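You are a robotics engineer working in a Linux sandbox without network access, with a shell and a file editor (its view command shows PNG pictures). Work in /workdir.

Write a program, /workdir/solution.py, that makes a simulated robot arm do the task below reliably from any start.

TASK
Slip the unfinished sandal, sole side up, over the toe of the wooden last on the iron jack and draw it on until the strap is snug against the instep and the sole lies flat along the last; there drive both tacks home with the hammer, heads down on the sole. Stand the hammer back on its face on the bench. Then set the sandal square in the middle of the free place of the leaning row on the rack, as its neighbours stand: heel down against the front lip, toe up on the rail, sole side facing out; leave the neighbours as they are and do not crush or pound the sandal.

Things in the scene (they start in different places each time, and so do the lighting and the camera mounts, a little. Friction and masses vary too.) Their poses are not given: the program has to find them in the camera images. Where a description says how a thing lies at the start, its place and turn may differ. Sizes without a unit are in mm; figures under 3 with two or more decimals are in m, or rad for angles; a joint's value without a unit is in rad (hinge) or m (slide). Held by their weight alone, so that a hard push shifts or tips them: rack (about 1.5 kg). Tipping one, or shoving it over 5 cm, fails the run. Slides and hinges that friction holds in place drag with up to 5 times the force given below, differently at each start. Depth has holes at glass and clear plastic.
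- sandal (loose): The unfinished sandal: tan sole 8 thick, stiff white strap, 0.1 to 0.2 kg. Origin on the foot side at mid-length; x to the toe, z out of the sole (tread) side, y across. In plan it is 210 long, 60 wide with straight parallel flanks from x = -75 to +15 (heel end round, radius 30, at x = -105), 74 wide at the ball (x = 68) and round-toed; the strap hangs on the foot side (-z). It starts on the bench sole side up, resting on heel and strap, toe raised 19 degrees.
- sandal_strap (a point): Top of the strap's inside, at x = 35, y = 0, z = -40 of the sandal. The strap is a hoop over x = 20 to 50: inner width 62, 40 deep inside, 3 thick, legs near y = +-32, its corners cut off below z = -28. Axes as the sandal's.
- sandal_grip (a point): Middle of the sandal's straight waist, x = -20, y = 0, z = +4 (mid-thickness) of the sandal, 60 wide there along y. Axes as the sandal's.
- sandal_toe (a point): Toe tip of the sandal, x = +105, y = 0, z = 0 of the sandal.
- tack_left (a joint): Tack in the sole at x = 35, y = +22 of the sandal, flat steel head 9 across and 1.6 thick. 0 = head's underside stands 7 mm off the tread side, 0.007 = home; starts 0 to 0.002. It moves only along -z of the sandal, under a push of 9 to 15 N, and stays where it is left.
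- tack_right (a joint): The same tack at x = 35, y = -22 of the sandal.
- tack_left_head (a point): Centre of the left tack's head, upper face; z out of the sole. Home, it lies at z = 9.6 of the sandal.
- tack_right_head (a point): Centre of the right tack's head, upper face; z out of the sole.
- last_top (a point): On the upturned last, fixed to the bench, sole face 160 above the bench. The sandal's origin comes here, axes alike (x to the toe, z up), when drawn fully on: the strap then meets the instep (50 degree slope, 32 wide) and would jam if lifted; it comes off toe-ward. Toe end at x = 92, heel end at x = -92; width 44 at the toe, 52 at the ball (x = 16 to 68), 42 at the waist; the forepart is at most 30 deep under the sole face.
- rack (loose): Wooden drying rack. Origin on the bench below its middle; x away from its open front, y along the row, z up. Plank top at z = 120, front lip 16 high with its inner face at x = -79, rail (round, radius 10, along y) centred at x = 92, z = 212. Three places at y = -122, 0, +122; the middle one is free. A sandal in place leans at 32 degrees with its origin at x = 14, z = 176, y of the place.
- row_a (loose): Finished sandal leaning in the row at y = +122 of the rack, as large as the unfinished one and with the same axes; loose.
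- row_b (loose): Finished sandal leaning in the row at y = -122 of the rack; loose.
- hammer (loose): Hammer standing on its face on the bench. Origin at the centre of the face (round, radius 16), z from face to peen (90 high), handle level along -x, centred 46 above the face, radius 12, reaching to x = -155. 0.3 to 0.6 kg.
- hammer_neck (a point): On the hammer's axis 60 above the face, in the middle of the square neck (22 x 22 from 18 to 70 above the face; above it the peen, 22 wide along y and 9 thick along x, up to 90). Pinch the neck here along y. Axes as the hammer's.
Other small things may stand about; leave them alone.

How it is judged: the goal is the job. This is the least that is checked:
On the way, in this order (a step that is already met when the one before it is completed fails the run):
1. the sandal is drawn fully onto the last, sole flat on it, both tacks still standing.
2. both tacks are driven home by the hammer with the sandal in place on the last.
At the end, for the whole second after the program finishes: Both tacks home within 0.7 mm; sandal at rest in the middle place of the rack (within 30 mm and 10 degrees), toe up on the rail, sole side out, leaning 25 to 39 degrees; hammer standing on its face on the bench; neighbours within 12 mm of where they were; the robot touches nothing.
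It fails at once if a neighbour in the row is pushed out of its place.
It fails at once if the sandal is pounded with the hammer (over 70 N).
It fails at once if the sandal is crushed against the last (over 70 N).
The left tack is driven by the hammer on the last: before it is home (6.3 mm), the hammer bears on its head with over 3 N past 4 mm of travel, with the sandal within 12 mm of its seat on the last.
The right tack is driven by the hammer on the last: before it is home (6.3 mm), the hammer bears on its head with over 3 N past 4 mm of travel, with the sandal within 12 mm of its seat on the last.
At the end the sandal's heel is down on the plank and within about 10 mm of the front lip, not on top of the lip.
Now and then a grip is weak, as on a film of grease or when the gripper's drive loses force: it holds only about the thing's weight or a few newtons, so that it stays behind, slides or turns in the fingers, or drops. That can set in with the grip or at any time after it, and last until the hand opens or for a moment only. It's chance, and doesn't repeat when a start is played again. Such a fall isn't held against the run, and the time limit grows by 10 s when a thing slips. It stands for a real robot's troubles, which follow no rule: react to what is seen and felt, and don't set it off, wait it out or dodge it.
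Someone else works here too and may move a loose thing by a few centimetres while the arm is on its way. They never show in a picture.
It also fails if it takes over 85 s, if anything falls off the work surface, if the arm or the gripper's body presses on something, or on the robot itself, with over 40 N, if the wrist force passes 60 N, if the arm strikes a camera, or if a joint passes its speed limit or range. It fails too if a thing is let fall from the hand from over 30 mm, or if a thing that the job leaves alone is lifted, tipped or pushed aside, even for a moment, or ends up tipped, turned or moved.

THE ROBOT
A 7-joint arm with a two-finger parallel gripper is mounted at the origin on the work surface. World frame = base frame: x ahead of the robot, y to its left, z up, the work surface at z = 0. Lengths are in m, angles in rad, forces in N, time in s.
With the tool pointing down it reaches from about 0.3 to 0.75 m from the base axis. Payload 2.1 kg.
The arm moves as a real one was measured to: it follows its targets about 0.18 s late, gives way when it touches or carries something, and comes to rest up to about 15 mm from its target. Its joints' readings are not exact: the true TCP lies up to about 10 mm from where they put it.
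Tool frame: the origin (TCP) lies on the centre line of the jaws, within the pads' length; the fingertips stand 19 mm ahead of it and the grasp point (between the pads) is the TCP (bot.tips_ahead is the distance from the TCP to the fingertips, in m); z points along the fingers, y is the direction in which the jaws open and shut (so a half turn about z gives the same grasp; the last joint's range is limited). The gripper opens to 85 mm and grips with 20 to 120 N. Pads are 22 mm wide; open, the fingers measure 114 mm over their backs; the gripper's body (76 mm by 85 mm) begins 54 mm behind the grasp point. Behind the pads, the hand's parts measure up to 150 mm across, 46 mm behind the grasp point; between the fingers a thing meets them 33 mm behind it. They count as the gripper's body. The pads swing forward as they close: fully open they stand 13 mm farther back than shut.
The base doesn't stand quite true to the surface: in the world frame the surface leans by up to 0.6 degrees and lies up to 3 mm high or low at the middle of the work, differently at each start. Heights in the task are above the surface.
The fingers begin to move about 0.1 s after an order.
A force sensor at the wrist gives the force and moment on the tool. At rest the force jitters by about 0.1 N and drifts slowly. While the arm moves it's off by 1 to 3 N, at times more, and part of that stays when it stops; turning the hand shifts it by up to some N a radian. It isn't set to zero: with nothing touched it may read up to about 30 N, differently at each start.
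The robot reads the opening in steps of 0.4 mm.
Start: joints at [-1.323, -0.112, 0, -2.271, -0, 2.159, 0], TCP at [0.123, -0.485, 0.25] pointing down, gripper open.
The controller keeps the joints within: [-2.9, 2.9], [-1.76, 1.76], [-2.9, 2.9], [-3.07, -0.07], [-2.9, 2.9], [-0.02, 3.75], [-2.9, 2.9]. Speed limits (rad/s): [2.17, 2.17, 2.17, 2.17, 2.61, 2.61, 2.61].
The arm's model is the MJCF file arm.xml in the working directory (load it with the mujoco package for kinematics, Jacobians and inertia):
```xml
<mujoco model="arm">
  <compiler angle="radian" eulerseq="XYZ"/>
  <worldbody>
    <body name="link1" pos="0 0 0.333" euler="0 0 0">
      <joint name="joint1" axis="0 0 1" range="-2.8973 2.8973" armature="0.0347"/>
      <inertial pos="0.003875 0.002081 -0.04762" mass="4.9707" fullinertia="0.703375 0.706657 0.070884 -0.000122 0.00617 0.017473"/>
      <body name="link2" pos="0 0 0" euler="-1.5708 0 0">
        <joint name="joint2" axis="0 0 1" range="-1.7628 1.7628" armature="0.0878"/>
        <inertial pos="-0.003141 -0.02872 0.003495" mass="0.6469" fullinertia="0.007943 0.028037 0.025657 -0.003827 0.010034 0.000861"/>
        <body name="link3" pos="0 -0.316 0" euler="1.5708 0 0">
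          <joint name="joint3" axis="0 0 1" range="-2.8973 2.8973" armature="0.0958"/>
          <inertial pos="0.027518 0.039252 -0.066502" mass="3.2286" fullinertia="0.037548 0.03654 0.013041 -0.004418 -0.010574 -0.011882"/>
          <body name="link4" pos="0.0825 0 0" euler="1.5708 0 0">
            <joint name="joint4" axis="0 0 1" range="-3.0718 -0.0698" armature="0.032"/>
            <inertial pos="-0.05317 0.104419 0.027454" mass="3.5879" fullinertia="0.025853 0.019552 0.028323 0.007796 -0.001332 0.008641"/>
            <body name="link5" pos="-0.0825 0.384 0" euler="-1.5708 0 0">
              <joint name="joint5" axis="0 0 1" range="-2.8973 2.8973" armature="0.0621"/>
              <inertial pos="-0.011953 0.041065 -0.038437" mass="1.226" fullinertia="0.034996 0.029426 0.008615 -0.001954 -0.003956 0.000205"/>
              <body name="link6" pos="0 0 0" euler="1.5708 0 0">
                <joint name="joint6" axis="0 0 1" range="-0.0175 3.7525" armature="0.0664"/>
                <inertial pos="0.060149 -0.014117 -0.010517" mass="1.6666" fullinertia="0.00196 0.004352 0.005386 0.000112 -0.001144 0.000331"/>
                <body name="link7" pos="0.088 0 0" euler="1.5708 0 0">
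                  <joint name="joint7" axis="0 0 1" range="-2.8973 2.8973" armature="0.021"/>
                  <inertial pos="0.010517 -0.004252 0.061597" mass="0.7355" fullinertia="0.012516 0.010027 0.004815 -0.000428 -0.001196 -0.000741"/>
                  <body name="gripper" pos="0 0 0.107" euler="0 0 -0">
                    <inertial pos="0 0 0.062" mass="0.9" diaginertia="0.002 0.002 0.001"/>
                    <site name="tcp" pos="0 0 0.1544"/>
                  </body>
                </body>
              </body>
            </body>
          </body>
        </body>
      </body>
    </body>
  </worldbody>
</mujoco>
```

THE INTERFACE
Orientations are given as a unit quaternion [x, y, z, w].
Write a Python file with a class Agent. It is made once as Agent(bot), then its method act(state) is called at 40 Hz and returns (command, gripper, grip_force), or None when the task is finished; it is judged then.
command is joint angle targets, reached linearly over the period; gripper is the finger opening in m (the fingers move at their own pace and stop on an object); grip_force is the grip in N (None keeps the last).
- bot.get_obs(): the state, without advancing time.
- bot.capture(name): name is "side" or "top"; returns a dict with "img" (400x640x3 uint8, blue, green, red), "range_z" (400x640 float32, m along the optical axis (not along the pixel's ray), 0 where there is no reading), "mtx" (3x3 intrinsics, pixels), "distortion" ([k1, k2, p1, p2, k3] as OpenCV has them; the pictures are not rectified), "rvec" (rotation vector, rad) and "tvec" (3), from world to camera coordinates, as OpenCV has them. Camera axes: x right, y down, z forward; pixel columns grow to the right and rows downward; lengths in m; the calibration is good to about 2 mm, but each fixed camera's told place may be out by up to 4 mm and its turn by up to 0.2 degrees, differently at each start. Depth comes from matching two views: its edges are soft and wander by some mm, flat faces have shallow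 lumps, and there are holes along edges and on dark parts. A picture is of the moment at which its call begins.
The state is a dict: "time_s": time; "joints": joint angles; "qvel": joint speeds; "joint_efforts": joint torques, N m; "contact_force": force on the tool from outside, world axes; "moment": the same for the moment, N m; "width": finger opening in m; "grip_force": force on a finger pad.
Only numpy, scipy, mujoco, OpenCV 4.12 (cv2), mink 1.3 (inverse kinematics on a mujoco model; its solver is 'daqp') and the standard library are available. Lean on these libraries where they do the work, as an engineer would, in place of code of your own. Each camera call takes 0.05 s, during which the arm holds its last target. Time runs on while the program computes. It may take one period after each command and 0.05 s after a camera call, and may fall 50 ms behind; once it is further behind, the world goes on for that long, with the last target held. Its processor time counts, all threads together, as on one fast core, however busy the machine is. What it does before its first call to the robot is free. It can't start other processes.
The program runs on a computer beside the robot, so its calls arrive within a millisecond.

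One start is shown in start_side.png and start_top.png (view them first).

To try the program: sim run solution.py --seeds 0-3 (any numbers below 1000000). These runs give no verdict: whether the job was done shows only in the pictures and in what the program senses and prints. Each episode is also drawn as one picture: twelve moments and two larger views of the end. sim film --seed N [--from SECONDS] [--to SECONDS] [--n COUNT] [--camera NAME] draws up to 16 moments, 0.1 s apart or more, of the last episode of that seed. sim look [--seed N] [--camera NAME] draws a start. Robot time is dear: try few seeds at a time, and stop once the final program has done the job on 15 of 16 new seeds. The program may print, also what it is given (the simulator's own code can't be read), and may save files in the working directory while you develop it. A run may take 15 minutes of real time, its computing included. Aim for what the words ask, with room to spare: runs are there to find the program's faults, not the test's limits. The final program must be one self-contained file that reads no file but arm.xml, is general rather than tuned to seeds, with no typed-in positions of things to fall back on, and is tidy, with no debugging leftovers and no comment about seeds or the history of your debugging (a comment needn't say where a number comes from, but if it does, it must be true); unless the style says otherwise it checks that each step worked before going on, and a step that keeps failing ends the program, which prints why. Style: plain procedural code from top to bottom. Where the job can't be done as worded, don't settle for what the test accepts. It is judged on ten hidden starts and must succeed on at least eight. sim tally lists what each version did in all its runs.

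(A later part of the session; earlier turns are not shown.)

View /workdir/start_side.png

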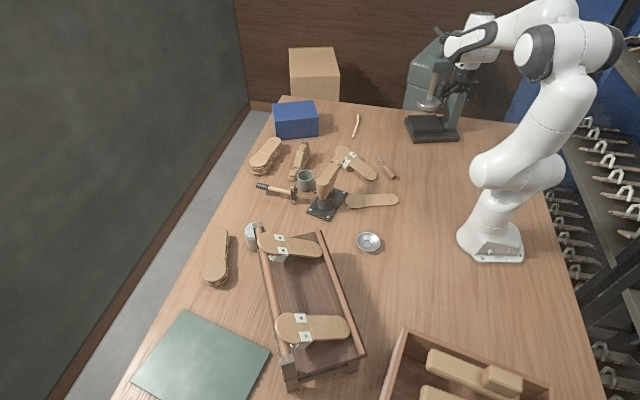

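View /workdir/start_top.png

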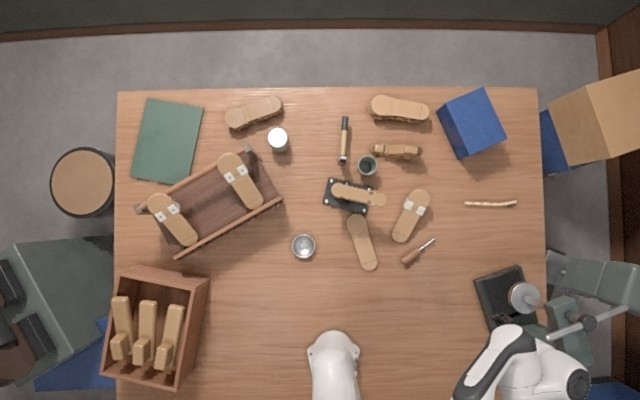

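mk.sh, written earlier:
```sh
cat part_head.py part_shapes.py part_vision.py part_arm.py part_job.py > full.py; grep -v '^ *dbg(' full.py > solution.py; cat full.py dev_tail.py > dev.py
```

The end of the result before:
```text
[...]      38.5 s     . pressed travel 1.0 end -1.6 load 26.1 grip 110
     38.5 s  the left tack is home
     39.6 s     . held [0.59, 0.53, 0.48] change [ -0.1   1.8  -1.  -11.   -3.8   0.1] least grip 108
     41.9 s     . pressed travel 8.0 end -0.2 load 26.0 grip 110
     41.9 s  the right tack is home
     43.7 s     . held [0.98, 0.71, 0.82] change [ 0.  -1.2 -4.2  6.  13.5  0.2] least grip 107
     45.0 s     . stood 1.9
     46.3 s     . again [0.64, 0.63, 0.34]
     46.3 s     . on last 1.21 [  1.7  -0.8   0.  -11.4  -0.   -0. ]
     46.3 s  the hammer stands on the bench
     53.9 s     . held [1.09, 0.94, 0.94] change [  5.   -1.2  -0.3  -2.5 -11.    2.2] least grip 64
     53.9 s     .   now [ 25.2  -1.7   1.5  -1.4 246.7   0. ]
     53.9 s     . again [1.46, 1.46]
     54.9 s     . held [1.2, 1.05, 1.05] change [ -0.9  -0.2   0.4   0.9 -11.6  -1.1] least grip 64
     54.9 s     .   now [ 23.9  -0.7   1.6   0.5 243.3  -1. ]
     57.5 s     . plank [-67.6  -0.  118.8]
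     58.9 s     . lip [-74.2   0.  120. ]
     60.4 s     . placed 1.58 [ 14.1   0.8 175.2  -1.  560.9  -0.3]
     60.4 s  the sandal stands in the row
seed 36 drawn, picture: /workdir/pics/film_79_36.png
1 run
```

```bash
cd /workdir && id=$(grep -o 'log [0-9]*' fb.txt | cut -d' ' -f2); python - $id 7190 <<'EOF'
import sys
from lib import *
np.set_printoptions(precision=2)
lim=np.array([2.17]*4+[2.61]*3)
for L in sys.argv[1:]:
  T,C,S=load(L)
  t=np.array([x[0]['time_s'] for x in T]);v=np.array([x[0]['qvel'] for x in T])/lim;q=np.array([x[0]['joints'] for x in T])
  i=abs(v).max(1).argmax()
  for k in range(i-24,i+10,2): print(round(t[k],2),v[k],q[k],T[k][2][:3,3])
EOF
```

```text
46.58 [ 0.02 -0.2   0.01 -0.1  -0.2   0.07  0.22] [-0.52  0.24 -0.05 -2.35  2.2   2.9  -2.45] [ 0.47 -0.32  0.1 ]
46.63 [-0.   -0.23  0.02 -0.12 -0.24  0.07  0.26] [-0.52  0.21 -0.05 -2.36  2.17  2.91 -2.42] [ 0.46 -0.32  0.11]
46.68 [-0.   -0.22  0.03 -0.12 -0.25  0.06  0.27] [-0.52  0.19 -0.05 -2.37  2.14  2.92 -2.39] [ 0.46 -0.32  0.11]
46.73 [ 0.   -0.2   0.04 -0.11 -0.34  0.1   0.36] [-0.52  0.17 -0.04 -2.38  2.1   2.93 -2.35] [ 0.46 -0.32  0.12]
46.78 [-0.18 -0.18  0.26 -0.09 -0.5   0.18  0.53] [-0.53  0.14 -0.03 -2.39  2.05  2.95 -2.29] [ 0.46 -0.32  0.13]
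46.83 [-0.47 -0.14  0.58 -0.09 -0.71  0.22  0.75] [-0.56  0.13  0.01 -2.4   1.97  2.97 -2.21] [ 0.45 -0.32  0.13]
46.88 [-0.67 -0.09  0.79 -0.1  -0.79  0.2   0.83] [-0.63  0.12  0.09 -2.41  1.87  3.   -2.1 ] [ 0.45 -0.32  0.14]
46.93 [-0.74 -0.07  0.84 -0.1  -0.81  0.17  0.83] [-0.71  0.11  0.18 -2.42  1.76  3.02 -2.  ] [ 0.45 -0.32  0.14]
46.98 [-0.74 -0.07  0.8  -0.12 -0.78  0.12  0.78] [-0.79  0.1   0.27 -2.44  1.66  3.04 -1.89] [ 0.45 -0.32  0.14]
47.03 [-0.51 -0.11  0.53 -0.13 -0.76  0.02  0.75] [-0.86  0.09  0.35 -2.45  1.56  3.05 -1.79] [ 0.45 -0.32  0.15]
47.08 [ 0.36 -0.14 -0.41 -0.12 -0.76 -0.07  0.76] [-0.87  0.08  0.35 -2.46  1.46  3.05 -1.69] [ 0.45 -0.32  0.15]
47.13 [ 0.78 -0.13 -0.83 -0.12 -0.77 -0.08  0.78] [-0.8   0.06  0.28 -2.48  1.36  3.04 -1.59] [ 0.45 -0.32  0.16]
47.18 [ 0.94 -0.11 -0.97 -0.11 -0.76 -0.07  0.79] [-0.71  0.05  0.18 -2.49  1.26  3.03 -1.49] [ 0.45 -0.32  0.16]
47.23 [ 0.83 -0.09 -0.84 -0.1  -0.76 -0.06  0.79] [-0.61  0.04  0.08 -2.5   1.16  3.02 -1.39] [ 0.45 -0.32  0.16]
47.28 [ 0.69 -0.07 -0.73 -0.07 -0.77 -0.08  0.73] [-0.53  0.03 -0.   -2.51  1.06  3.01 -1.29] [ 0.45 -0.32  0.16]
47.33 [ 0.66 -0.07 -0.72 -0.05 -0.77 -0.1   0.72] [-0.46  0.02 -0.08 -2.52  0.96  3.   -1.2 ] [ 0.45 -0.32  0.17]
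47.38 [ 0.68 -0.07 -0.77 -0.03 -0.77 -0.11  0.7 ] [-0.39  0.01 -0.16 -2.52  0.86  2.99 -1.1 ] [ 0.45 -0.32  0.17]
9.65 [-0.01 -0.    0.01 -0.01  0.   -0.01 -0.01] [-0.85  0.3   0.04 -2.37 -1.96  3.07  2.03] [ 0.4  -0.33  0.05]
9.7 [-0.    0.   -0.   -0.    0.   -0.   -0.01] [-0.85  0.3   0.04 -2.37 -1.96  3.07  2.03] [ 0.4  -0.33  0.05]
9.75 [ 0.   -0.02  0.   -0.01  0.03 -0.   -0.02] [-0.85  0.3   0.04 -2.37 -1.96  3.07  2.03] [ 0.4  -0.33  0.05]
9.8 [-0.   -0.07  0.   -0.06  0.1  -0.   -0.09] [-0.85  0.3   0.04 -2.38 -1.95  3.07  2.02] [ 0.4  -0.33  0.05]
9.85 [-0.01 -0.14 -0.   -0.11  0.21  0.   -0.21] [-0.85  0.28  0.04 -2.39 -1.93  3.07  2.  ] [ 0.4  -0.33  0.05]
9.9 [ 0.   -0.21 -0.01 -0.16  0.33  0.02 -0.34] [-0.85  0.26  0.04 -2.4  -1.89  3.07  1.96] [ 0.4  -0.33  0.06]
9.95 [ 0.13 -0.26 -0.15 -0.2   0.42  0.08 -0.42] [-0.84  0.24  0.03 -2.42 -1.84  3.08  1.91] [ 0.4  -0.32  0.07]
10.0 [ 0.29 -0.27 -0.32 -0.22  0.48  0.07 -0.48] [-0.82  0.21  0.01 -2.44 -1.78  3.09  1.86] [ 0.4  -0.32  0.08]
10.05 [ 0.3  -0.26 -0.32 -0.23  0.55  0.03 -0.54] [-0.79  0.18 -0.03 -2.47 -1.72  3.09  1.79] [ 0.4  -0.32  0.08]
10.1 [ 0.15 -0.26 -0.15 -0.24  0.72  0.01 -0.7 ] [-0.76  0.15 -0.06 -2.49 -1.64  3.1   1.71] [ 0.4  -0.32  0.09]
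10.15 [-0.38 -0.22  0.42 -0.22  0.78 -0.06 -0.77] [-0.77  0.13 -0.04 -2.52 -1.54  3.09  1.61] [ 0.4  -0.32  0.1 ]
10.2 [-0.69 -0.18  0.75 -0.18  0.81 -0.06 -0.8 ] [-0.83  0.11  0.02 -2.54 -1.43  3.08  1.51] [ 0.4  -0.32  0.1 ]
10.25 [-0.84 -0.15  0.9  -0.15  0.78 -0.06 -0.76] [-0.92  0.09  0.11 -2.56 -1.33  3.08  1.41] [ 0.4  -0.32  0.11]
10.3 [-0.79 -0.14  0.83 -0.13  0.75 -0.06 -0.72] [-1.01  0.07  0.21 -2.57 -1.23  3.07  1.31] [ 0.4  -0.32  0.11]
10.35 [-0.7  -0.14  0.74 -0.12  0.75 -0.06 -0.7 ] [-1.09  0.06  0.29 -2.59 -1.13  3.06  1.22] [ 0.4  -0.32  0.12]
10.4 [-0.66 -0.13  0.73 -0.1   0.76 -0.06 -0.68] [-1.16  0.04  0.37 -2.6  -1.03  3.05  1.13] [ 0.4  -0.32  0.12]
10.45 [-0.67 -0.13  0.77 -0.09  0.77 -0.06 -0.67] [-1.23  0.03  0.45 -2.61 -0.93  3.05  1.04] [ 0.4  -0.32  0.13]
```

```bash
cd /workdir && cat > e12.py <<'EOF'
from ed import *
ed('part_arm.py','''    r = SimpleNamespace(bot=bot,''','''    # The third joint only swings the elbow; held to a low speed, it can't race against the first.
    speeds = {f"joint{n + 1}": (0.16 if n == 2 else 0.55) * TOP_SPEED[n] for n in range(7)}
    r = SimpleNamespace(bot=bot,''',
'''mink.VelocityLimit(model, {f"joint{n + 1}": 0.55 * TOP_SPEED[n] for n in range(7)})],''','''mink.VelocityLimit(model, speeds)],''')
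ed('part_job.py','heights[-1] < -0.025','heights[-1] < -0.034','for n in range(220):','for n in range(240):')
EOF
python e12.py; sh mk.sh
mkf(){ (cat dev.py; echo "FAULT=$2"; cat fault_tail.py) > f_$1.py; }
mkf b "(('lean_in_rack','move'),0.5,99,3)"
mkf c "(('slip_over_toe','move'),0.3,99,3.5)"
mkf d "(('press_tack',),0.3,99,5)"
(sim run dev.py --seeds 60 > fa.txt &  sim run f_b.py --seeds 34 > fb.txt & sim run f_c.py --seeds 37 > fc.txt & sim run f_d.py --seeds 36 > fd.txt & wait); for f in a b c d; do echo == $f; cut -c1-170 f$f.txt | grep -v "way \|again\|now\|FAULT \["; done
```

```text
== a
seed 60: ran (66.98 s, 0.71 s of it while the program computed)
  peaks (forces smoothed over 0.04 s; joint_speed as a share of its limit): {'wrist_N': 22.43, 'joint_speed': 0.77}
  printed:
    log 5616
      0.0 s     . sandal 0.88
      0.0 s     . last 0.79
      0.0 s     . rack 0.88
      0.0 s     . hammer 0.61
      3.5 s  the sandal is no longer where it lay
      6.0 s     . recover {'bench': np.float64(1.2596953307966392), 'last': np.float64(0.41898157994471796), 'rack': np.float64(0.12244501771364505)}
     10.3 s     . pinched [  2.7  -1.7  -1.   -6.7 299.5  -0.8]
     11.2 s     . held [0.46, 0.32, 0.32] change [  1.8  -1.2  -1.6  -2.6 -21.4   1. ] least grip 64
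     13.3 s     . held [0.74, 0.6, 0.59] change [-2.1  0.9  4.6  0.5 58.1  0.5] least grip 64
     15.2 s     . touch [120.   -0.3   4.6  -0.4  -0.5  -2.6]
     19.0 s     . snug True [-4.4  0.2  4.5 -1.7  1.5  1.3]
     22.1 s     . on last 1.58 [ 1.3 -0.2  0.  -2.1 -0.   0. ]
     22.1 s  the sandal is on the last
     23.1 s     . hammer moved 0.9 3
     25.1 s     . pinched [   0.2    0.3  -68.6 3136.6    0.2    0.2]
     25.8 s     . held [0.89, 0.74, 0.74] change [-1.6  1.4 -4.6 -9.4 38.5  0.3] least grip 64
     27.7 s     . held [0.64, 0.72, 0.7] change [  15.1   -4.7   12.7   -0.3 -247.6   -0.1] least grip 108
     27.7 s  the hammer is slipping in the fingers
     29.8 s     . held [1.04, 0.87, 0.99] change [-11.9   2.5   2.3  25.7 111.6  -1.9] least grip 108
     30.3 s     . stood 17.7
     31.6 s     . on last 0.89 [ 1.7 -0.4 -0.  -3.4  0.   0. ]
     32.7 s     . hammer moved 13.6 93
     32.7 s  the hammer has been moved
     33.7 s     . hammer moved 2.5 21
     35.8 s     . pinched [  -0.6    3.1  -68.8 3119.     0.4   -5. ]
     36.6 s     . held [0.92, 0.77, 0.77] change [-0.8 -0.8 -1.1 -1.2  9.7  0.1] least grip 107
     38.6 s     . held [0.67, 0.77, 0.77] change [   3.9   -3.7    1.8  -10.9 -145.6    0.9] least grip 108
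     41.3 s     . pressed travel 7.6 end 2.5 load 26.1 grip 111
     41.3 s  the left tack is home
     42.4 s     . held [0.94, 0.76, 0.83] change [-4.9 -2.7 -5.5 27.7 78.7 -1.1] least grip 108
     45.5 s     . pressed travel 7.4 end -6.0 load 26.3 grip 111
     45.5 s  the right tack is home
     47.5 s     . held [1.17, 1.01, 1.01] change [-0.3  2.4 -1.8  6.8 74.7 -0.3] least grip 108
     48.9 s     . stood -1.1
     50.2 s     . on last 1.02 [ 1.7  0.4  0.   0.3 -0.   0. ]
     50.2 s  the hammer stands on the bench
     59.2 s     . held [1.22, 1.07, 1.07] change [ -2.6  -2.6   2.9  -7.4 -11.7   0.5] least grip 64
     60.2 s     . held [1.22, 1.05, 1.07] change [ -1.   -0.    0.4   0.2 -11.    1.4] least grip 64
     62.7 s     . plank [-67.6   0.1 120.4]
     64.1 s     . lip [-75.    0.  121.5]
     65.6 s     . placed 1.54 [ 14.2   0.3 176.8   5.9 566.6 -14.3]
     65.6 s  the sandal stands in the row
seed 60 drawn, picture: /workdir/pics/film_85_60.png
1 run
== b
seed 34: ran (65.19 s, 0.69 s of it while the program computed)
  peaks (forces smoothed over 0.04 s; joint_speed as a share of its limit): {'wrist_N': 23.73, 'joint_speed': 0.84}
  printed:
    log 9910
      0.0 s     . sandal 0.87
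      0.0 s     . last 0.74
      0.0 s     . rack 0.84
      0.0 s     . hammer 0.78
      4.7 s     . pinched [ 20.5  -1.2   0.6   6.8 118.9   1.8]
      5.5 s     . held [1.31, 1.16, 1.16] change [-0.1  0.7  0.9 -2.2 -2.6 -0.2] least grip 64
      8.3 s     . held [0.87, 0.72, 0.72] change [ 2.2 -1.8 -4.9 -0.8 18.  -0. ] least grip 64
     10.7 s     . touch [120.1   0.   -2.4  -0.3   0.2  -0.2]
     14.2 s     . snug True [ 0.6  0.6 -1.9 -0.9  0.6  0.3]
     16.6 s     . on last 1.13 [ 3.  -0.1  0.  -5.9  0.  -0. ]
     16.6 s  the sandal is on the last
     17.6 s     . hammer moved 0.6 2
     19.7 s     . pinched [    0.1    -3.4   -68.7 -3135.4     0.3     0.1]
     20.3 s     . held [0.89, 0.73, 0.71] change [-0.4  0.1  1.2  3.5 10.6 -0. ] least grip 64
     22.2 s     . held [0.95, 0.77, 0.8] change [-0.6  0.6 -0.  -0.2  5.8  0.1] least grip 108
     24.6 s     . pressed travel 7.1 end -1.4 load 26.3 grip 111
     24.6 s  the left tack is home
     25.7 s     . held [0.88, 0.75, 0.74] change [-0.1  0.9 -1.6 -5.9  0.3  0.2] least grip 107
     28.0 s     . pressed travel 7.9 end -0.2 load 26.1 grip 110
     28.0 s  the right tack is home
     29.8 s     . held [0.87, 0.72, 0.73] change [-0.5  0.1 -1.4  0.6  5.1  0.1] least grip 107
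     30.9 s     . stood 1.6
     32.3 s     . on last 1.17 [ 3.  -0.1  0.  -8.4 -0.  -0. ]
     32.3 s  the hammer stands on the bench
     40.4 s     . held [0.17, 1.0, 1.01] change [   -4.3    -1.1    -3.5     3.7 -1506.7    16.2] least grip 3
     40.4 s  the sandal is slipping in the fingers
     46.0 s  FAULT off
     50.2 s     . recover {'bench': np.float64(1.626821554288127), 'last': np.float64(0.39455754794941), 'rack': np.float64(0.02888259904574207)}
     53.9 s     . pinched [ 58.3   1.5  -0.8 -17.5 118.8  -3.6]
     54.7 s     . held [1.53, 1.38, 1.37] change [  0.1   1.9   2.5  -6.3 -14.3  -0.4] least grip 3
     57.4 s     . held [1.55, 1.4, 1.33] change [-0.8 -2.7 -0.8  5.1 -7.1  2.9] least grip 64
     58.4 s     . held [1.55, 1.4, 1.41] change [-1.   0.6  0.1 -3.7 -3.   1.8] least grip 64
     60.9 s     . plank [-67.9   0.3 121.3]
     62.3 s     . lip [-74.9   0.7 122.5]
     63.8 s     . placed 1.63 [ 14.    0.8 177.4  -1.4 561.1   7.3]
     63.8 s  the sandal stands in the row
seed 34 drawn, picture: /workdir/pics/film_83_34.png
1 run
== c
seed 37: ran (62.58 s, 0.65 s of it while the program computed)
  peaks (forces smoothed over 0.04 s; joint_speed as a share of its limit): {'wrist_N': 22.21, 'joint_speed': 0.8}
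  printed:
    log 4173
      0.0 s     . sandal 0.92
      0.0 s     . last 0.70
      0.0 s     . rack 0.89
      0.0 s     . hammer 0.54
      4.9 s     . pinched [  3.    3.   -1.9 -16.3  -1.1  -5.9]
      5.7 s     . held [1.32, 1.17, 1.17] change [-0.1  0.2  0.2 -3.  -5.3 -1.8] least grip 64
      7.6 s     . held [0.83, 0.68, 0.67] change [  1.8  -0.8  -1.8  -1.9 -35.    0.2] least grip 4
      7.6 s  the sandal is slipping in the fingers
     11.6 s  FAULT off
     14.9 s     . recover {'bench': np.float64(1.7092545304668807), 'last': np.float64(0.3471311025208321), 'rack': np.float64(-0.020078880096510696)}
     18.9 s     . pinched [ 2.6  0.  -1.7 -2.2 -0.8 -1.1]
     19.7 s     . held [1.32, 1.17, 1.17] change [ 0.1 -0.1 -0.4 -1.4 -5.4 -1.5] least grip 3
     21.6 s     . held [0.82, 0.67, 0.67] change [  2.1  -0.4  -0.6  -2.2 -12.2   0.1] least grip 64
     23.8 s     . touch [120.1  -0.   -0.5  -0.6   0.   -1. ]
     27.4 s     . snug True [ 0.7  0.3 -0.  -0.4  1.   0.6]
     30.4 s     . on last 1.56 [ 1.8 -0.6  0.   1.6  0.   0. ]
     30.4 s  the sandal is on the last
     31.4 s     . hammer moved 1.6 14
     33.4 s     . pinched [    0.3    -3.4   -68.7 -3126.1     0.3    -0. ]
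     34.1 s     . held [0.78, 0.63, 0.63] change [-1.   0.6  0.9 -1.9 12.6 -0. ] least grip 64
     36.0 s     . held [0.86, 0.57, 0.71] change [-0.4 -0.4 -1.1 -3.8  9.1  0.1] least grip 107
     38.3 s     . pressed travel 6.4 end -1.2 load 26.4 grip 110
     38.3 s  the left tack is home
     39.4 s     . held [0.93, 0.77, 0.78] change [-0.4 -0.2 -1.9 -4.4  8.9 -0.4] least grip 107
     41.7 s     . pressed travel 7.8 end -0.1 load 26.0 grip 110
     41.7 s  the right tack is home
     43.6 s     . held [0.76, 0.57, 0.61] change [ -0.2  -0.2   1.1   0.6 -15.2  -0.4] least grip 107
     44.8 s     . stood 1.5
     46.1 s     . on last 1.14 [ 1.6 -0.7 -0.   0.2  0.  -0. ]
     46.1 s  the hammer stands on the bench
     54.7 s     . held [1.34, 1.19, 1.19] change [  1.3   0.    3.6  26.4 -23.4   0.6] least grip 64
     55.8 s     . held [1.25, 1.11, 1.1] change [-1.   0.7  0.2 -7.8 -9.8  1. ] least grip 64
     58.3 s     . plank [-67.7  -0.2 120. ]
     59.7 s     . lip [-74.8  -0.4 121.2]
     61.2 s     . placed 1.60 [ 13.9  -0.1 175.7  12.2 561.2 -22.2]
     61.2 s  the sandal stands in the row
seed 37 drawn, picture: /workdir/pics/film_82_37.png
1 run
== d
seed 36: ran (39.36 s, 0.61 s of it while the program computed)
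  peaks (forces smoothed over 0.04 s; joint_speed as a share of its limit): {'wrist_N': 22.33, 'joint_speed': 0.78}
  printed:
    log 5381
      0.0 s     . sandal 0.88
      0.0 s     . last 0.79
      0.0 s     . rack 0.88
      0.0 s     . hammer 0.79
      4.9 s     . pinched [19.3 -1.7 -1.6 13.5 -1.1  4.7]
      5.7 s     . held [1.32, 1.18, 1.17] change [ 0.3  1.   0.2 -9.1 -7.5  0.5] least grip 64
      8.4 s     . held [0.95, 0.79, 0.78] change [ 2.3 -2.5 -2.6  9.4  3.6 -0.3] least grip 64
     10.6 s     . touch [120.2   0.   -0.5  -0.3   0.2  -0.8]
     14.2 s     . snug True [ 1.1  0.  -0.2 -0.9  0.4 -0.5]
     16.4 s     . on last 1.46 [  1.6  -0.8   0.  -13.2   0.   -0. ]
     16.4 s  the sandal is on the last
     17.4 s     . hammer moved 0.3 1
     19.4 s     . pinched [    0.1    -2.8   -68.8 -3141.9     1.      0.2]
     20.1 s     . held [0.9, 0.75, 0.74] change [-0.5 -0.9 -1.1  2.8 13.4  0.1] least grip 64
     21.9 s     . held [0.66, 0.5, 0.54] change [ 0.8  0.2 -1.6 -4.9  2.5  0.3] least grip 108
     25.7 s     . pressed travel 35.6 end -30.0 load 26.2 grip 6
     25.7 s  the hammer slid in the fingers
     25.7 s  FAULT off
     26.4 s  the fingers closed to 0 mm, not on the hammer
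     27.9 s     . on last 0.84 [  3.6  -2.5   0.  -71.1   0.   -0. ]
     33.1 s     . snug True [ 1.1 -0.1 -0.8  1.4  1.7 -0.1]
     35.2 s     . on last 0.86 [ 2.6 -1.   0.   9.9  0.  -0. ]
     35.2 s  the sandal is on the last
     36.2 s     . hammer moved 27.6 71
     36.2 s  the hammer has been moved
     38.0 s  stopped: the hammer is not standing where it should
seed 36 drawn, picture: /workdir/pics/film_84_36.png
1 run
```

```bash
cd /workdir && cat > e13.py <<'EOF'
from ed import *
F='part_job.py'
s=open(F).read()
a=s.index("    stopped = loads[-1] > limit\n"); b=s.index("def hammer_tacks")
s=s[:a]+'''    halt(r)
    # A tack resists all the way down; if the load fell away, the face skidded off it or the grip gave.
    resisted = min(loads[np.argmax(np.array(loads) > 7):]) > 4.5
    driven = resisted and (travel > 0.004 or pressed_before and abs(heights[-1]) < 0.003)
    if driven or heights[-1] < 0:
        r.held = shifted(r.held, -heights[-1] * UP)
    if loads[-1] <= limit or grip_is_weak(r):
        raise Setback("the hammer is sliding up between the fingers")
    return driven


'''+s[b:]
s=s.replace('heights[-1] < -0.034','heights[-1] < -0.018').replace('for n in range(240):','for n in range(220):')
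open(F,'w').write(s)
EOF
python e13.py; sh mk.sh; cat hv.py; cat > t6.py <<'EOF'
from ov import *
T,C,S=load(sys.argv[1]);r=[]
for i in range(4,len(C)-1,2):
    t=C[i][2]['time_s']
    if not any(abs(t-float(a))<.15 for a in sys.argv[2:]): continue
    V=views(C,i);H=at(C[i]);P=H@inv(HAMMER_GRASP)
    r.append(np.hstack([crop(C[i+k],V[k],apply(P,np.array([-.06,0,.05])),[(apply(P,HAMMER.edges[:,:3]),(0,255,0))],h=58,s=4) for k in(0,1)]))
sheet(r,2)
EOF
python t6.py 5616 25.1 25.8 27.7 29.8 38.6 42.4
```

View /workdir/pics/s.png

```text
from sv import *
import solution as so,re
data=[]
for f in sorted(glob.glob('logs/*.pkl')):
    L=f[5:-4]
    if L in('3378','252','3053'): continue
    T,C,S=load(L)
    ref=None;R.model.qpos0[:]=-JOINT_ERROR*(L in('7630','2188','5048','4173','3718'))
    for i in range(4,len(C)-1,2):
        if C[i][2]['width']>.03: 
            if ref is not None: break
            continue
        if C[i][2]['grip_force']<50: break
        V=views(C,i);H=at(C[i])
        if ref is None:
            m=[s for t,s in S if abs(t-C[i][2]['time_s'])<.01 and 'pinched' in s]
            if not m: break
            ref=pose(*np.array(m[0].split('[')[1][:-1].split(),float)/1e3);b0=C[i][3]
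            if L in('1457','3348','1809'): ref=inv(H)@fit(V,HAMMER,fit(V,HAMMER,upright(H@inv(HAMMER_GRASP)),STANDING),STANDING)
            new=L in('7630','2188','5048','4173','3718')
        else: data.append((L,V,C[i][2],b0,ref,new))
def run(name,th):
    out=[]
    for L,V,st,b0,ref,new in data:
        R.model.qpos0[:]=-JOINT_ERROR*new;R.base=b0;R.state=st;R.held=ref;now,sl,tu=see_held(R,V,th);out.append(np.r_[sl*1e3,rotvec_of((now@inv(ref))[:3,:3])[1]*1e3])
    o=np.array(out);print(name,len(o),'mean',o.mean(0),'sd',o.std(0),'max',abs(o).max(0),[(data[k][0],round(data[k][2]['time_s']),round(o[k,3])) for k in np.argsort(-abs(o[:,3]))[:4]])
run('cur',HAMMER)
base=HAMMER.edges[:-28]
for pol,n,wp in((0,4,1),(0,10,1),(-1,10,1),(0,10,0)):
    run((pol,n,wp),shape(np.vstack([base,both_sides(line((-151, 0, 46), (-110, 0, 46), 10, (0, 1, 0), pol, radius=12),line((-100, 0, 46), (-25, 0, 46), n, (0, 1, 0), wp, radius=9))]),**HAMMER.points))
```

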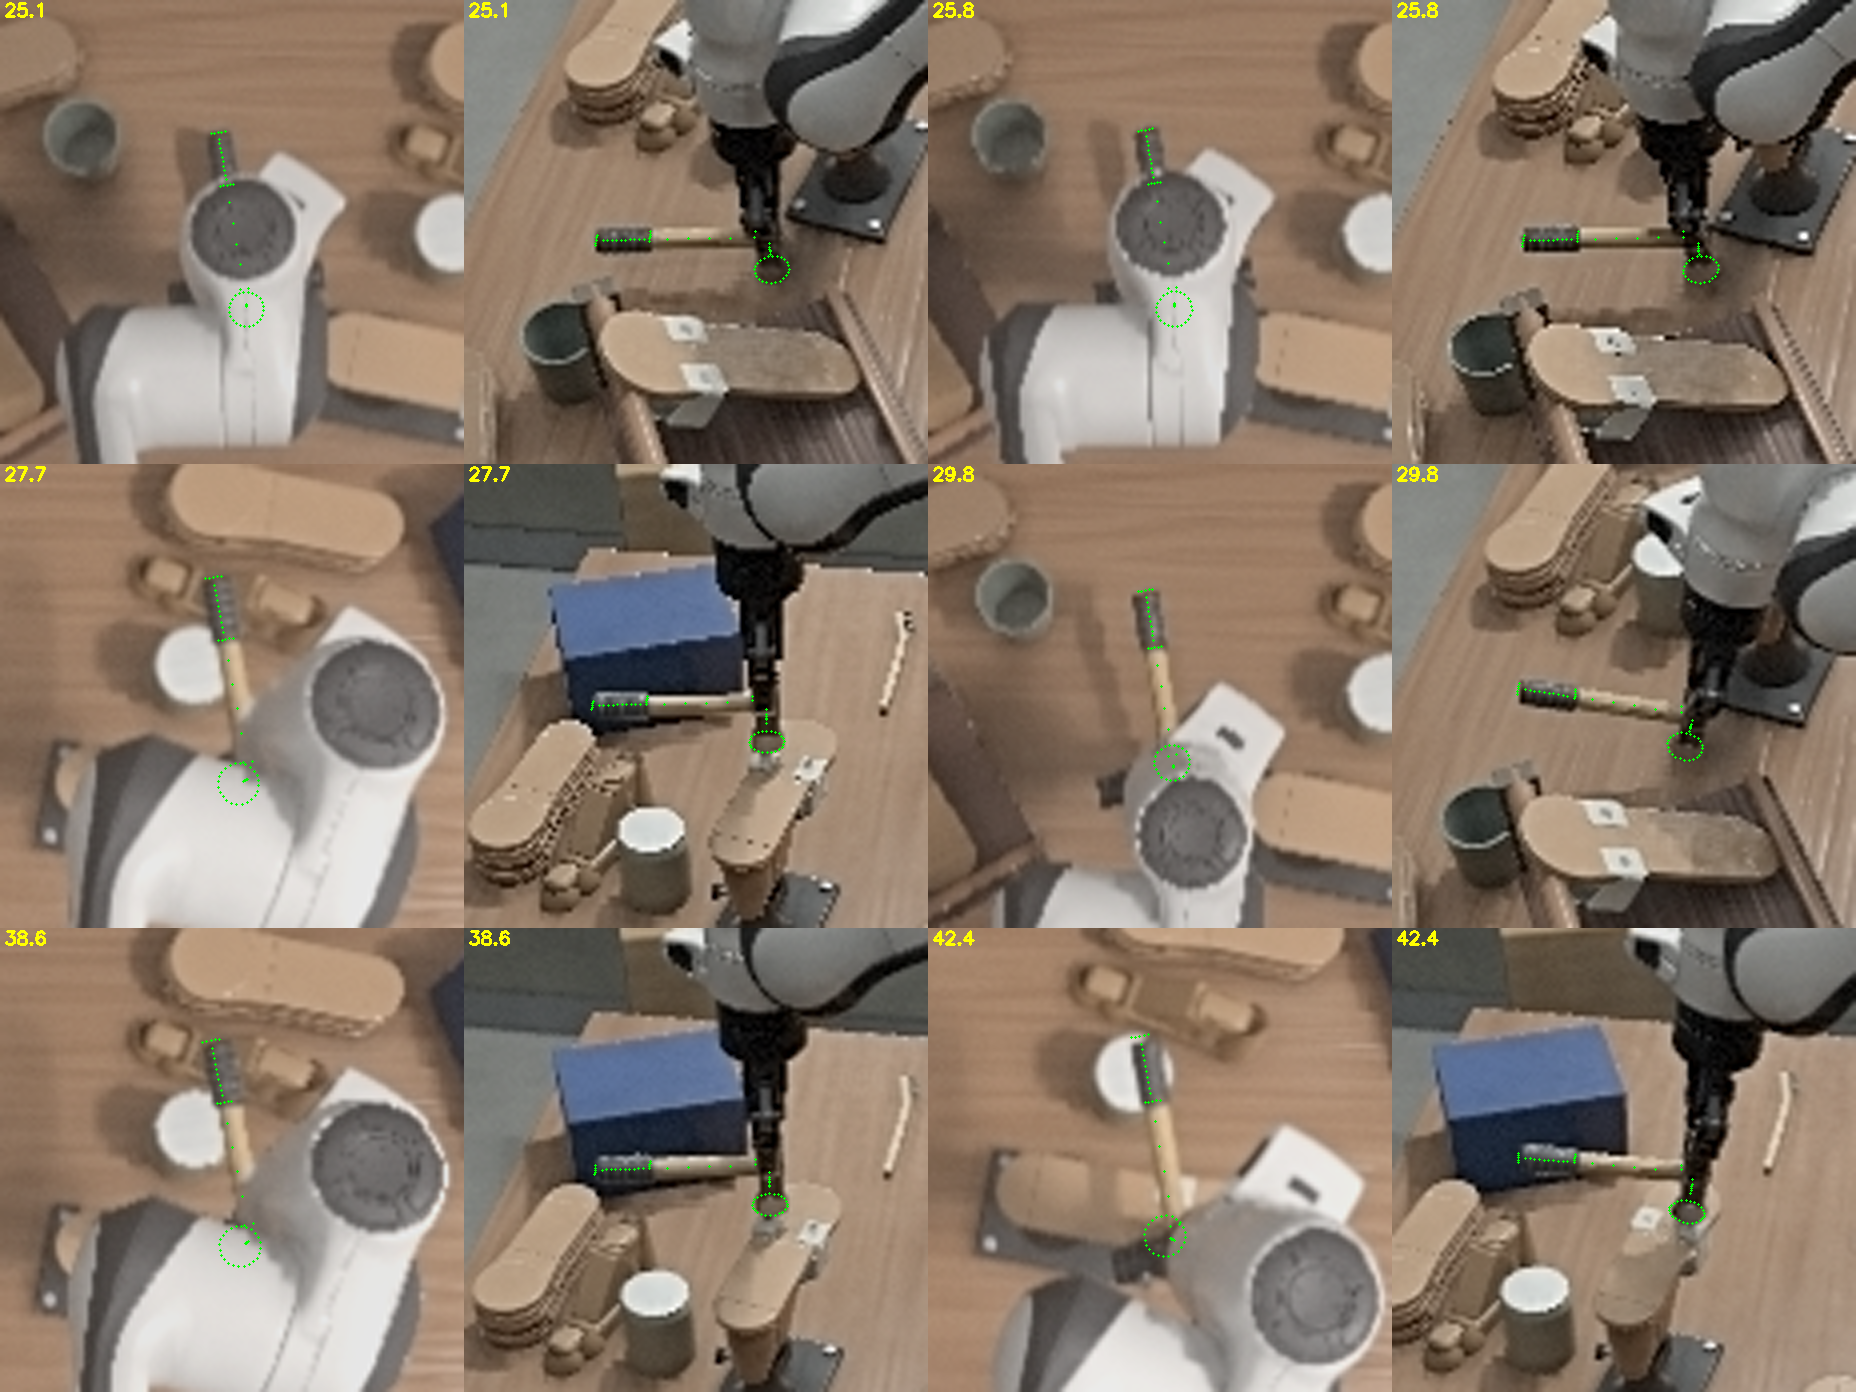

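```bash
cd /workdir && cat > hv2.py <<'EOF'
from sv import *
import solution as so,re,os
from multiprocessing import Pool
data=[]
for f in sorted(glob.glob('logs/*.pkl')):
    L=f[5:-4]
    if L not in '7630 2188 5048 3718'.split() and os.path.getmtime(f)<os.path.getmtime('fault_tail.py')-0 and os.path.getmtime(f)<os.path.getmtime('logs/2769.pkl')-200: continue
    T,C,S=load(L);ref=None
    tw=[x[0]['time_s'] for x in T if x[0]['width']<.025 and x[0]['grip_force']<50]
    for i in range(4,len(C)-1,2):
        t=C[i][2]['time_s']
        if C[i][2]['width']>.03: ref=None;continue
        V=views(C,i);H=at(C[i])
        m=[s for u,s in S if abs(u-t)<.01 and 'pinched' in s]
        if m: ref=pose(*np.array(m[0].split('[')[1][:-1].split(),float)/1e3);b0=C[i][3];t0=t
        elif ref is not None and not any(t0<u<=t for u in tw): data.append((L,V,C[i][2],b0,ref))
print(len(data),sorted({d[0] for d in data}))
def one(a):
    k,key,pert=a;L,V,st,b0,ref=data[k];R.base=b0;R.state=st;R.held=pose(z=pert[1],lean=pert[0])@ref
    so.HAMMER_IN_HAND=TH[key]
    now,sl,tu=see_held(R,V,TH[key]);ch=now@inv(ref);return np.r_[apply(ch,inv(pose())[:3,3]+[0,0,-.068])*1e3+[0,0,68],rotvec_of(ch[:3,:3])[1]*1e3]
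base=HAMMER.edges[:-28]
def mk(pol,n,pts,endpol=-1):
    e=base.copy();e[:5,9]=endpol
    return shape(np.vstack([e,both_sides(line((-151, 0, 46), (-110, 0, 46), 10, (0, 1, 0), pol, radius=12),line((-100, 0, 46), (-25, 0, 46), n, (0, 1, 0), 1, radius=9))]),**pts)
P=HAMMER.points
gw=dict(face=P['face'],air=P['air'],grey=grid((-148,-136,-124,-112),(-4,4),(46,)),wood=grid(range(-98,-30,12),(0,),(46,)))
gp=dict(grey=gw['grey'],wood=gw['wood'],pale=gw['wood'],face=P['face'])
gq=dict(grey=gw['grey'],wood=gw['wood'],pale=gw['wood'])
TH={'cur':HAMMER,'0,4':mk(0,4,P),'gw 0,10':mk(0,10,gw,0),'gp 0,10':mk(0,10,gp,0),'gq 0,10':mk(0,10,gq,0),'gp 0,6':mk(0,6,gp,0),'gp -1,10':mk(-1,10,gp)}
if __name__=='__main__':
  with Pool(4) as p:
    for key in (sys.argv[1:] or TH):
        o=np.array(p.map(one,[(k,key,(0,0)) for k in range(len(data))]))
        print(key,'mean',o.mean(0),'sd',o.std(0),'max',abs(o).max(0),[(data[k][0],round(data[k][2]['time_s']),round(o[k,3])) for k in np.argsort(-abs(o[:,3]))[:4]])
        s='    found:'
        for pert in((.12,0),(-.12,0),(.25,0),(-.25,0),(-.5,0),(.5,0),(0,.014),(0,-.014)):
            o=np.array(p.map(one,[(k,key,pert) for k in range(0,len(data),2)]));s+=' %.2f'%np.mean((abs(o[:,3])<70)&(abs(o[:,2])<7))
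        print(s)
EOF
OMP_NUM_THREADS=1 python hv2.py
```

```text
61 ['2188', '2769', '2787', '3718', '3854', '4173', '4187', '428', '5048', '5381', '5616', '6970', '7190', '7630', '8760', '9910']
cur mean [-0.2 -0.7  0.5  6.6] sd [ 2.3  1.4  3.  46.8] max [ 11.2   5.7  14.6 250.7] [('5616', 28, 251), ('5616', 42, 197), ('5616', 39, 147), ('428', 21, -42)]
    found: 0.90 0.68 0.84 0.81 0.84 0.87 0.26 0.61
0,4 mean [-0.1 -0.7 -0.  -0.1] sd [ 1.7  1.2  2.5 29.2] max [ 10.7   4.   11.3 197.4] [('5616', 42, 197), ('428', 21, -51), ('5616', 26, -39), ('7630', 22, -38)]
    found: 0.61 0.52 0.74 0.77 0.84 0.77 0.52 0.58
gw 0,10 mean [-0.4 -1.   0.3  1. ] sd [ 0.9  1.4  2.1 15.1] max [ 2.5  6.   7.1 44.5] [('5048', 29, 45), ('5048', 46, 43), ('5616', 26, -42), ('3718', 30, 35)]
    found: 0.68 0.74 0.77 0.77 0.74 0.87 0.71 0.71
gp 0,10 mean [-0.4 -1.   0.3  1. ] sd [ 0.9  1.4  2.1 15.1] max [ 2.5  6.   7.1 44.5] [('5048', 29, 45), ('5048', 46, 43), ('5616', 26, -42), ('3718', 30, 35)]
    found: 0.61 0.87 0.94 0.94 0.94 0.97 0.58 0.61
gq 0,10 mean [-0.4 -1.   0.3  1. ] sd [ 0.9  1.4  2.1 15.1] max [ 2.5  6.   7.1 44.5] [('5048', 29, 45), ('5048', 46, 43), ('5616', 26, -42), ('3718', 30, 35)]
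    found: 0.29 0.65 0.61 0.71 0.68 0.68 0.32 0.55
gp 0,6 mean [-0.3 -0.8  0.1 -0.5] sd [ 0.9  1.3  2.1 14.3] max [ 2.3  4.4  6.8 40.9] [('5616', 26, -41), ('5048', 46, 37), ('3718', 30, 34), ('5048', 29, 33)]
    found: 0.61 0.87 0.90 0.90 0.94 0.97 0.61 0.65
gp -1,10 mean [-0.2 -0.8  0.4 -1.1] sd [ 1.   1.3  2.  21. ] max [ 4.5  4.2  6.2 68.6] [('5048', 46, 69), ('5616', 28, -63), ('5616', 42, -58), ('5616', 26, -42)]
    found: 0.87 0.94 0.94 0.94 0.94 0.97 0.35 0.58
```

```bash
cd /workdir && grep -m4 "again\|way" fa.txt; python t1.py 5616 3 12 hand
```

View /workdir/pics/s.png

```text
      1.3 s     . way 12.2 0.083 [  -3.   -0.    1.    0. -300.   -0.] [ 15.6 -12.6  46.6]
      3.5 s     . again [0.38, 0.37]
      6.0 s     . way 12.2 0.083 [  -3.    0.    1.    0. -300.    0.] [ 15.5 -12.6  46.6]
      8.5 s     . again [0.41, 0.41]
```

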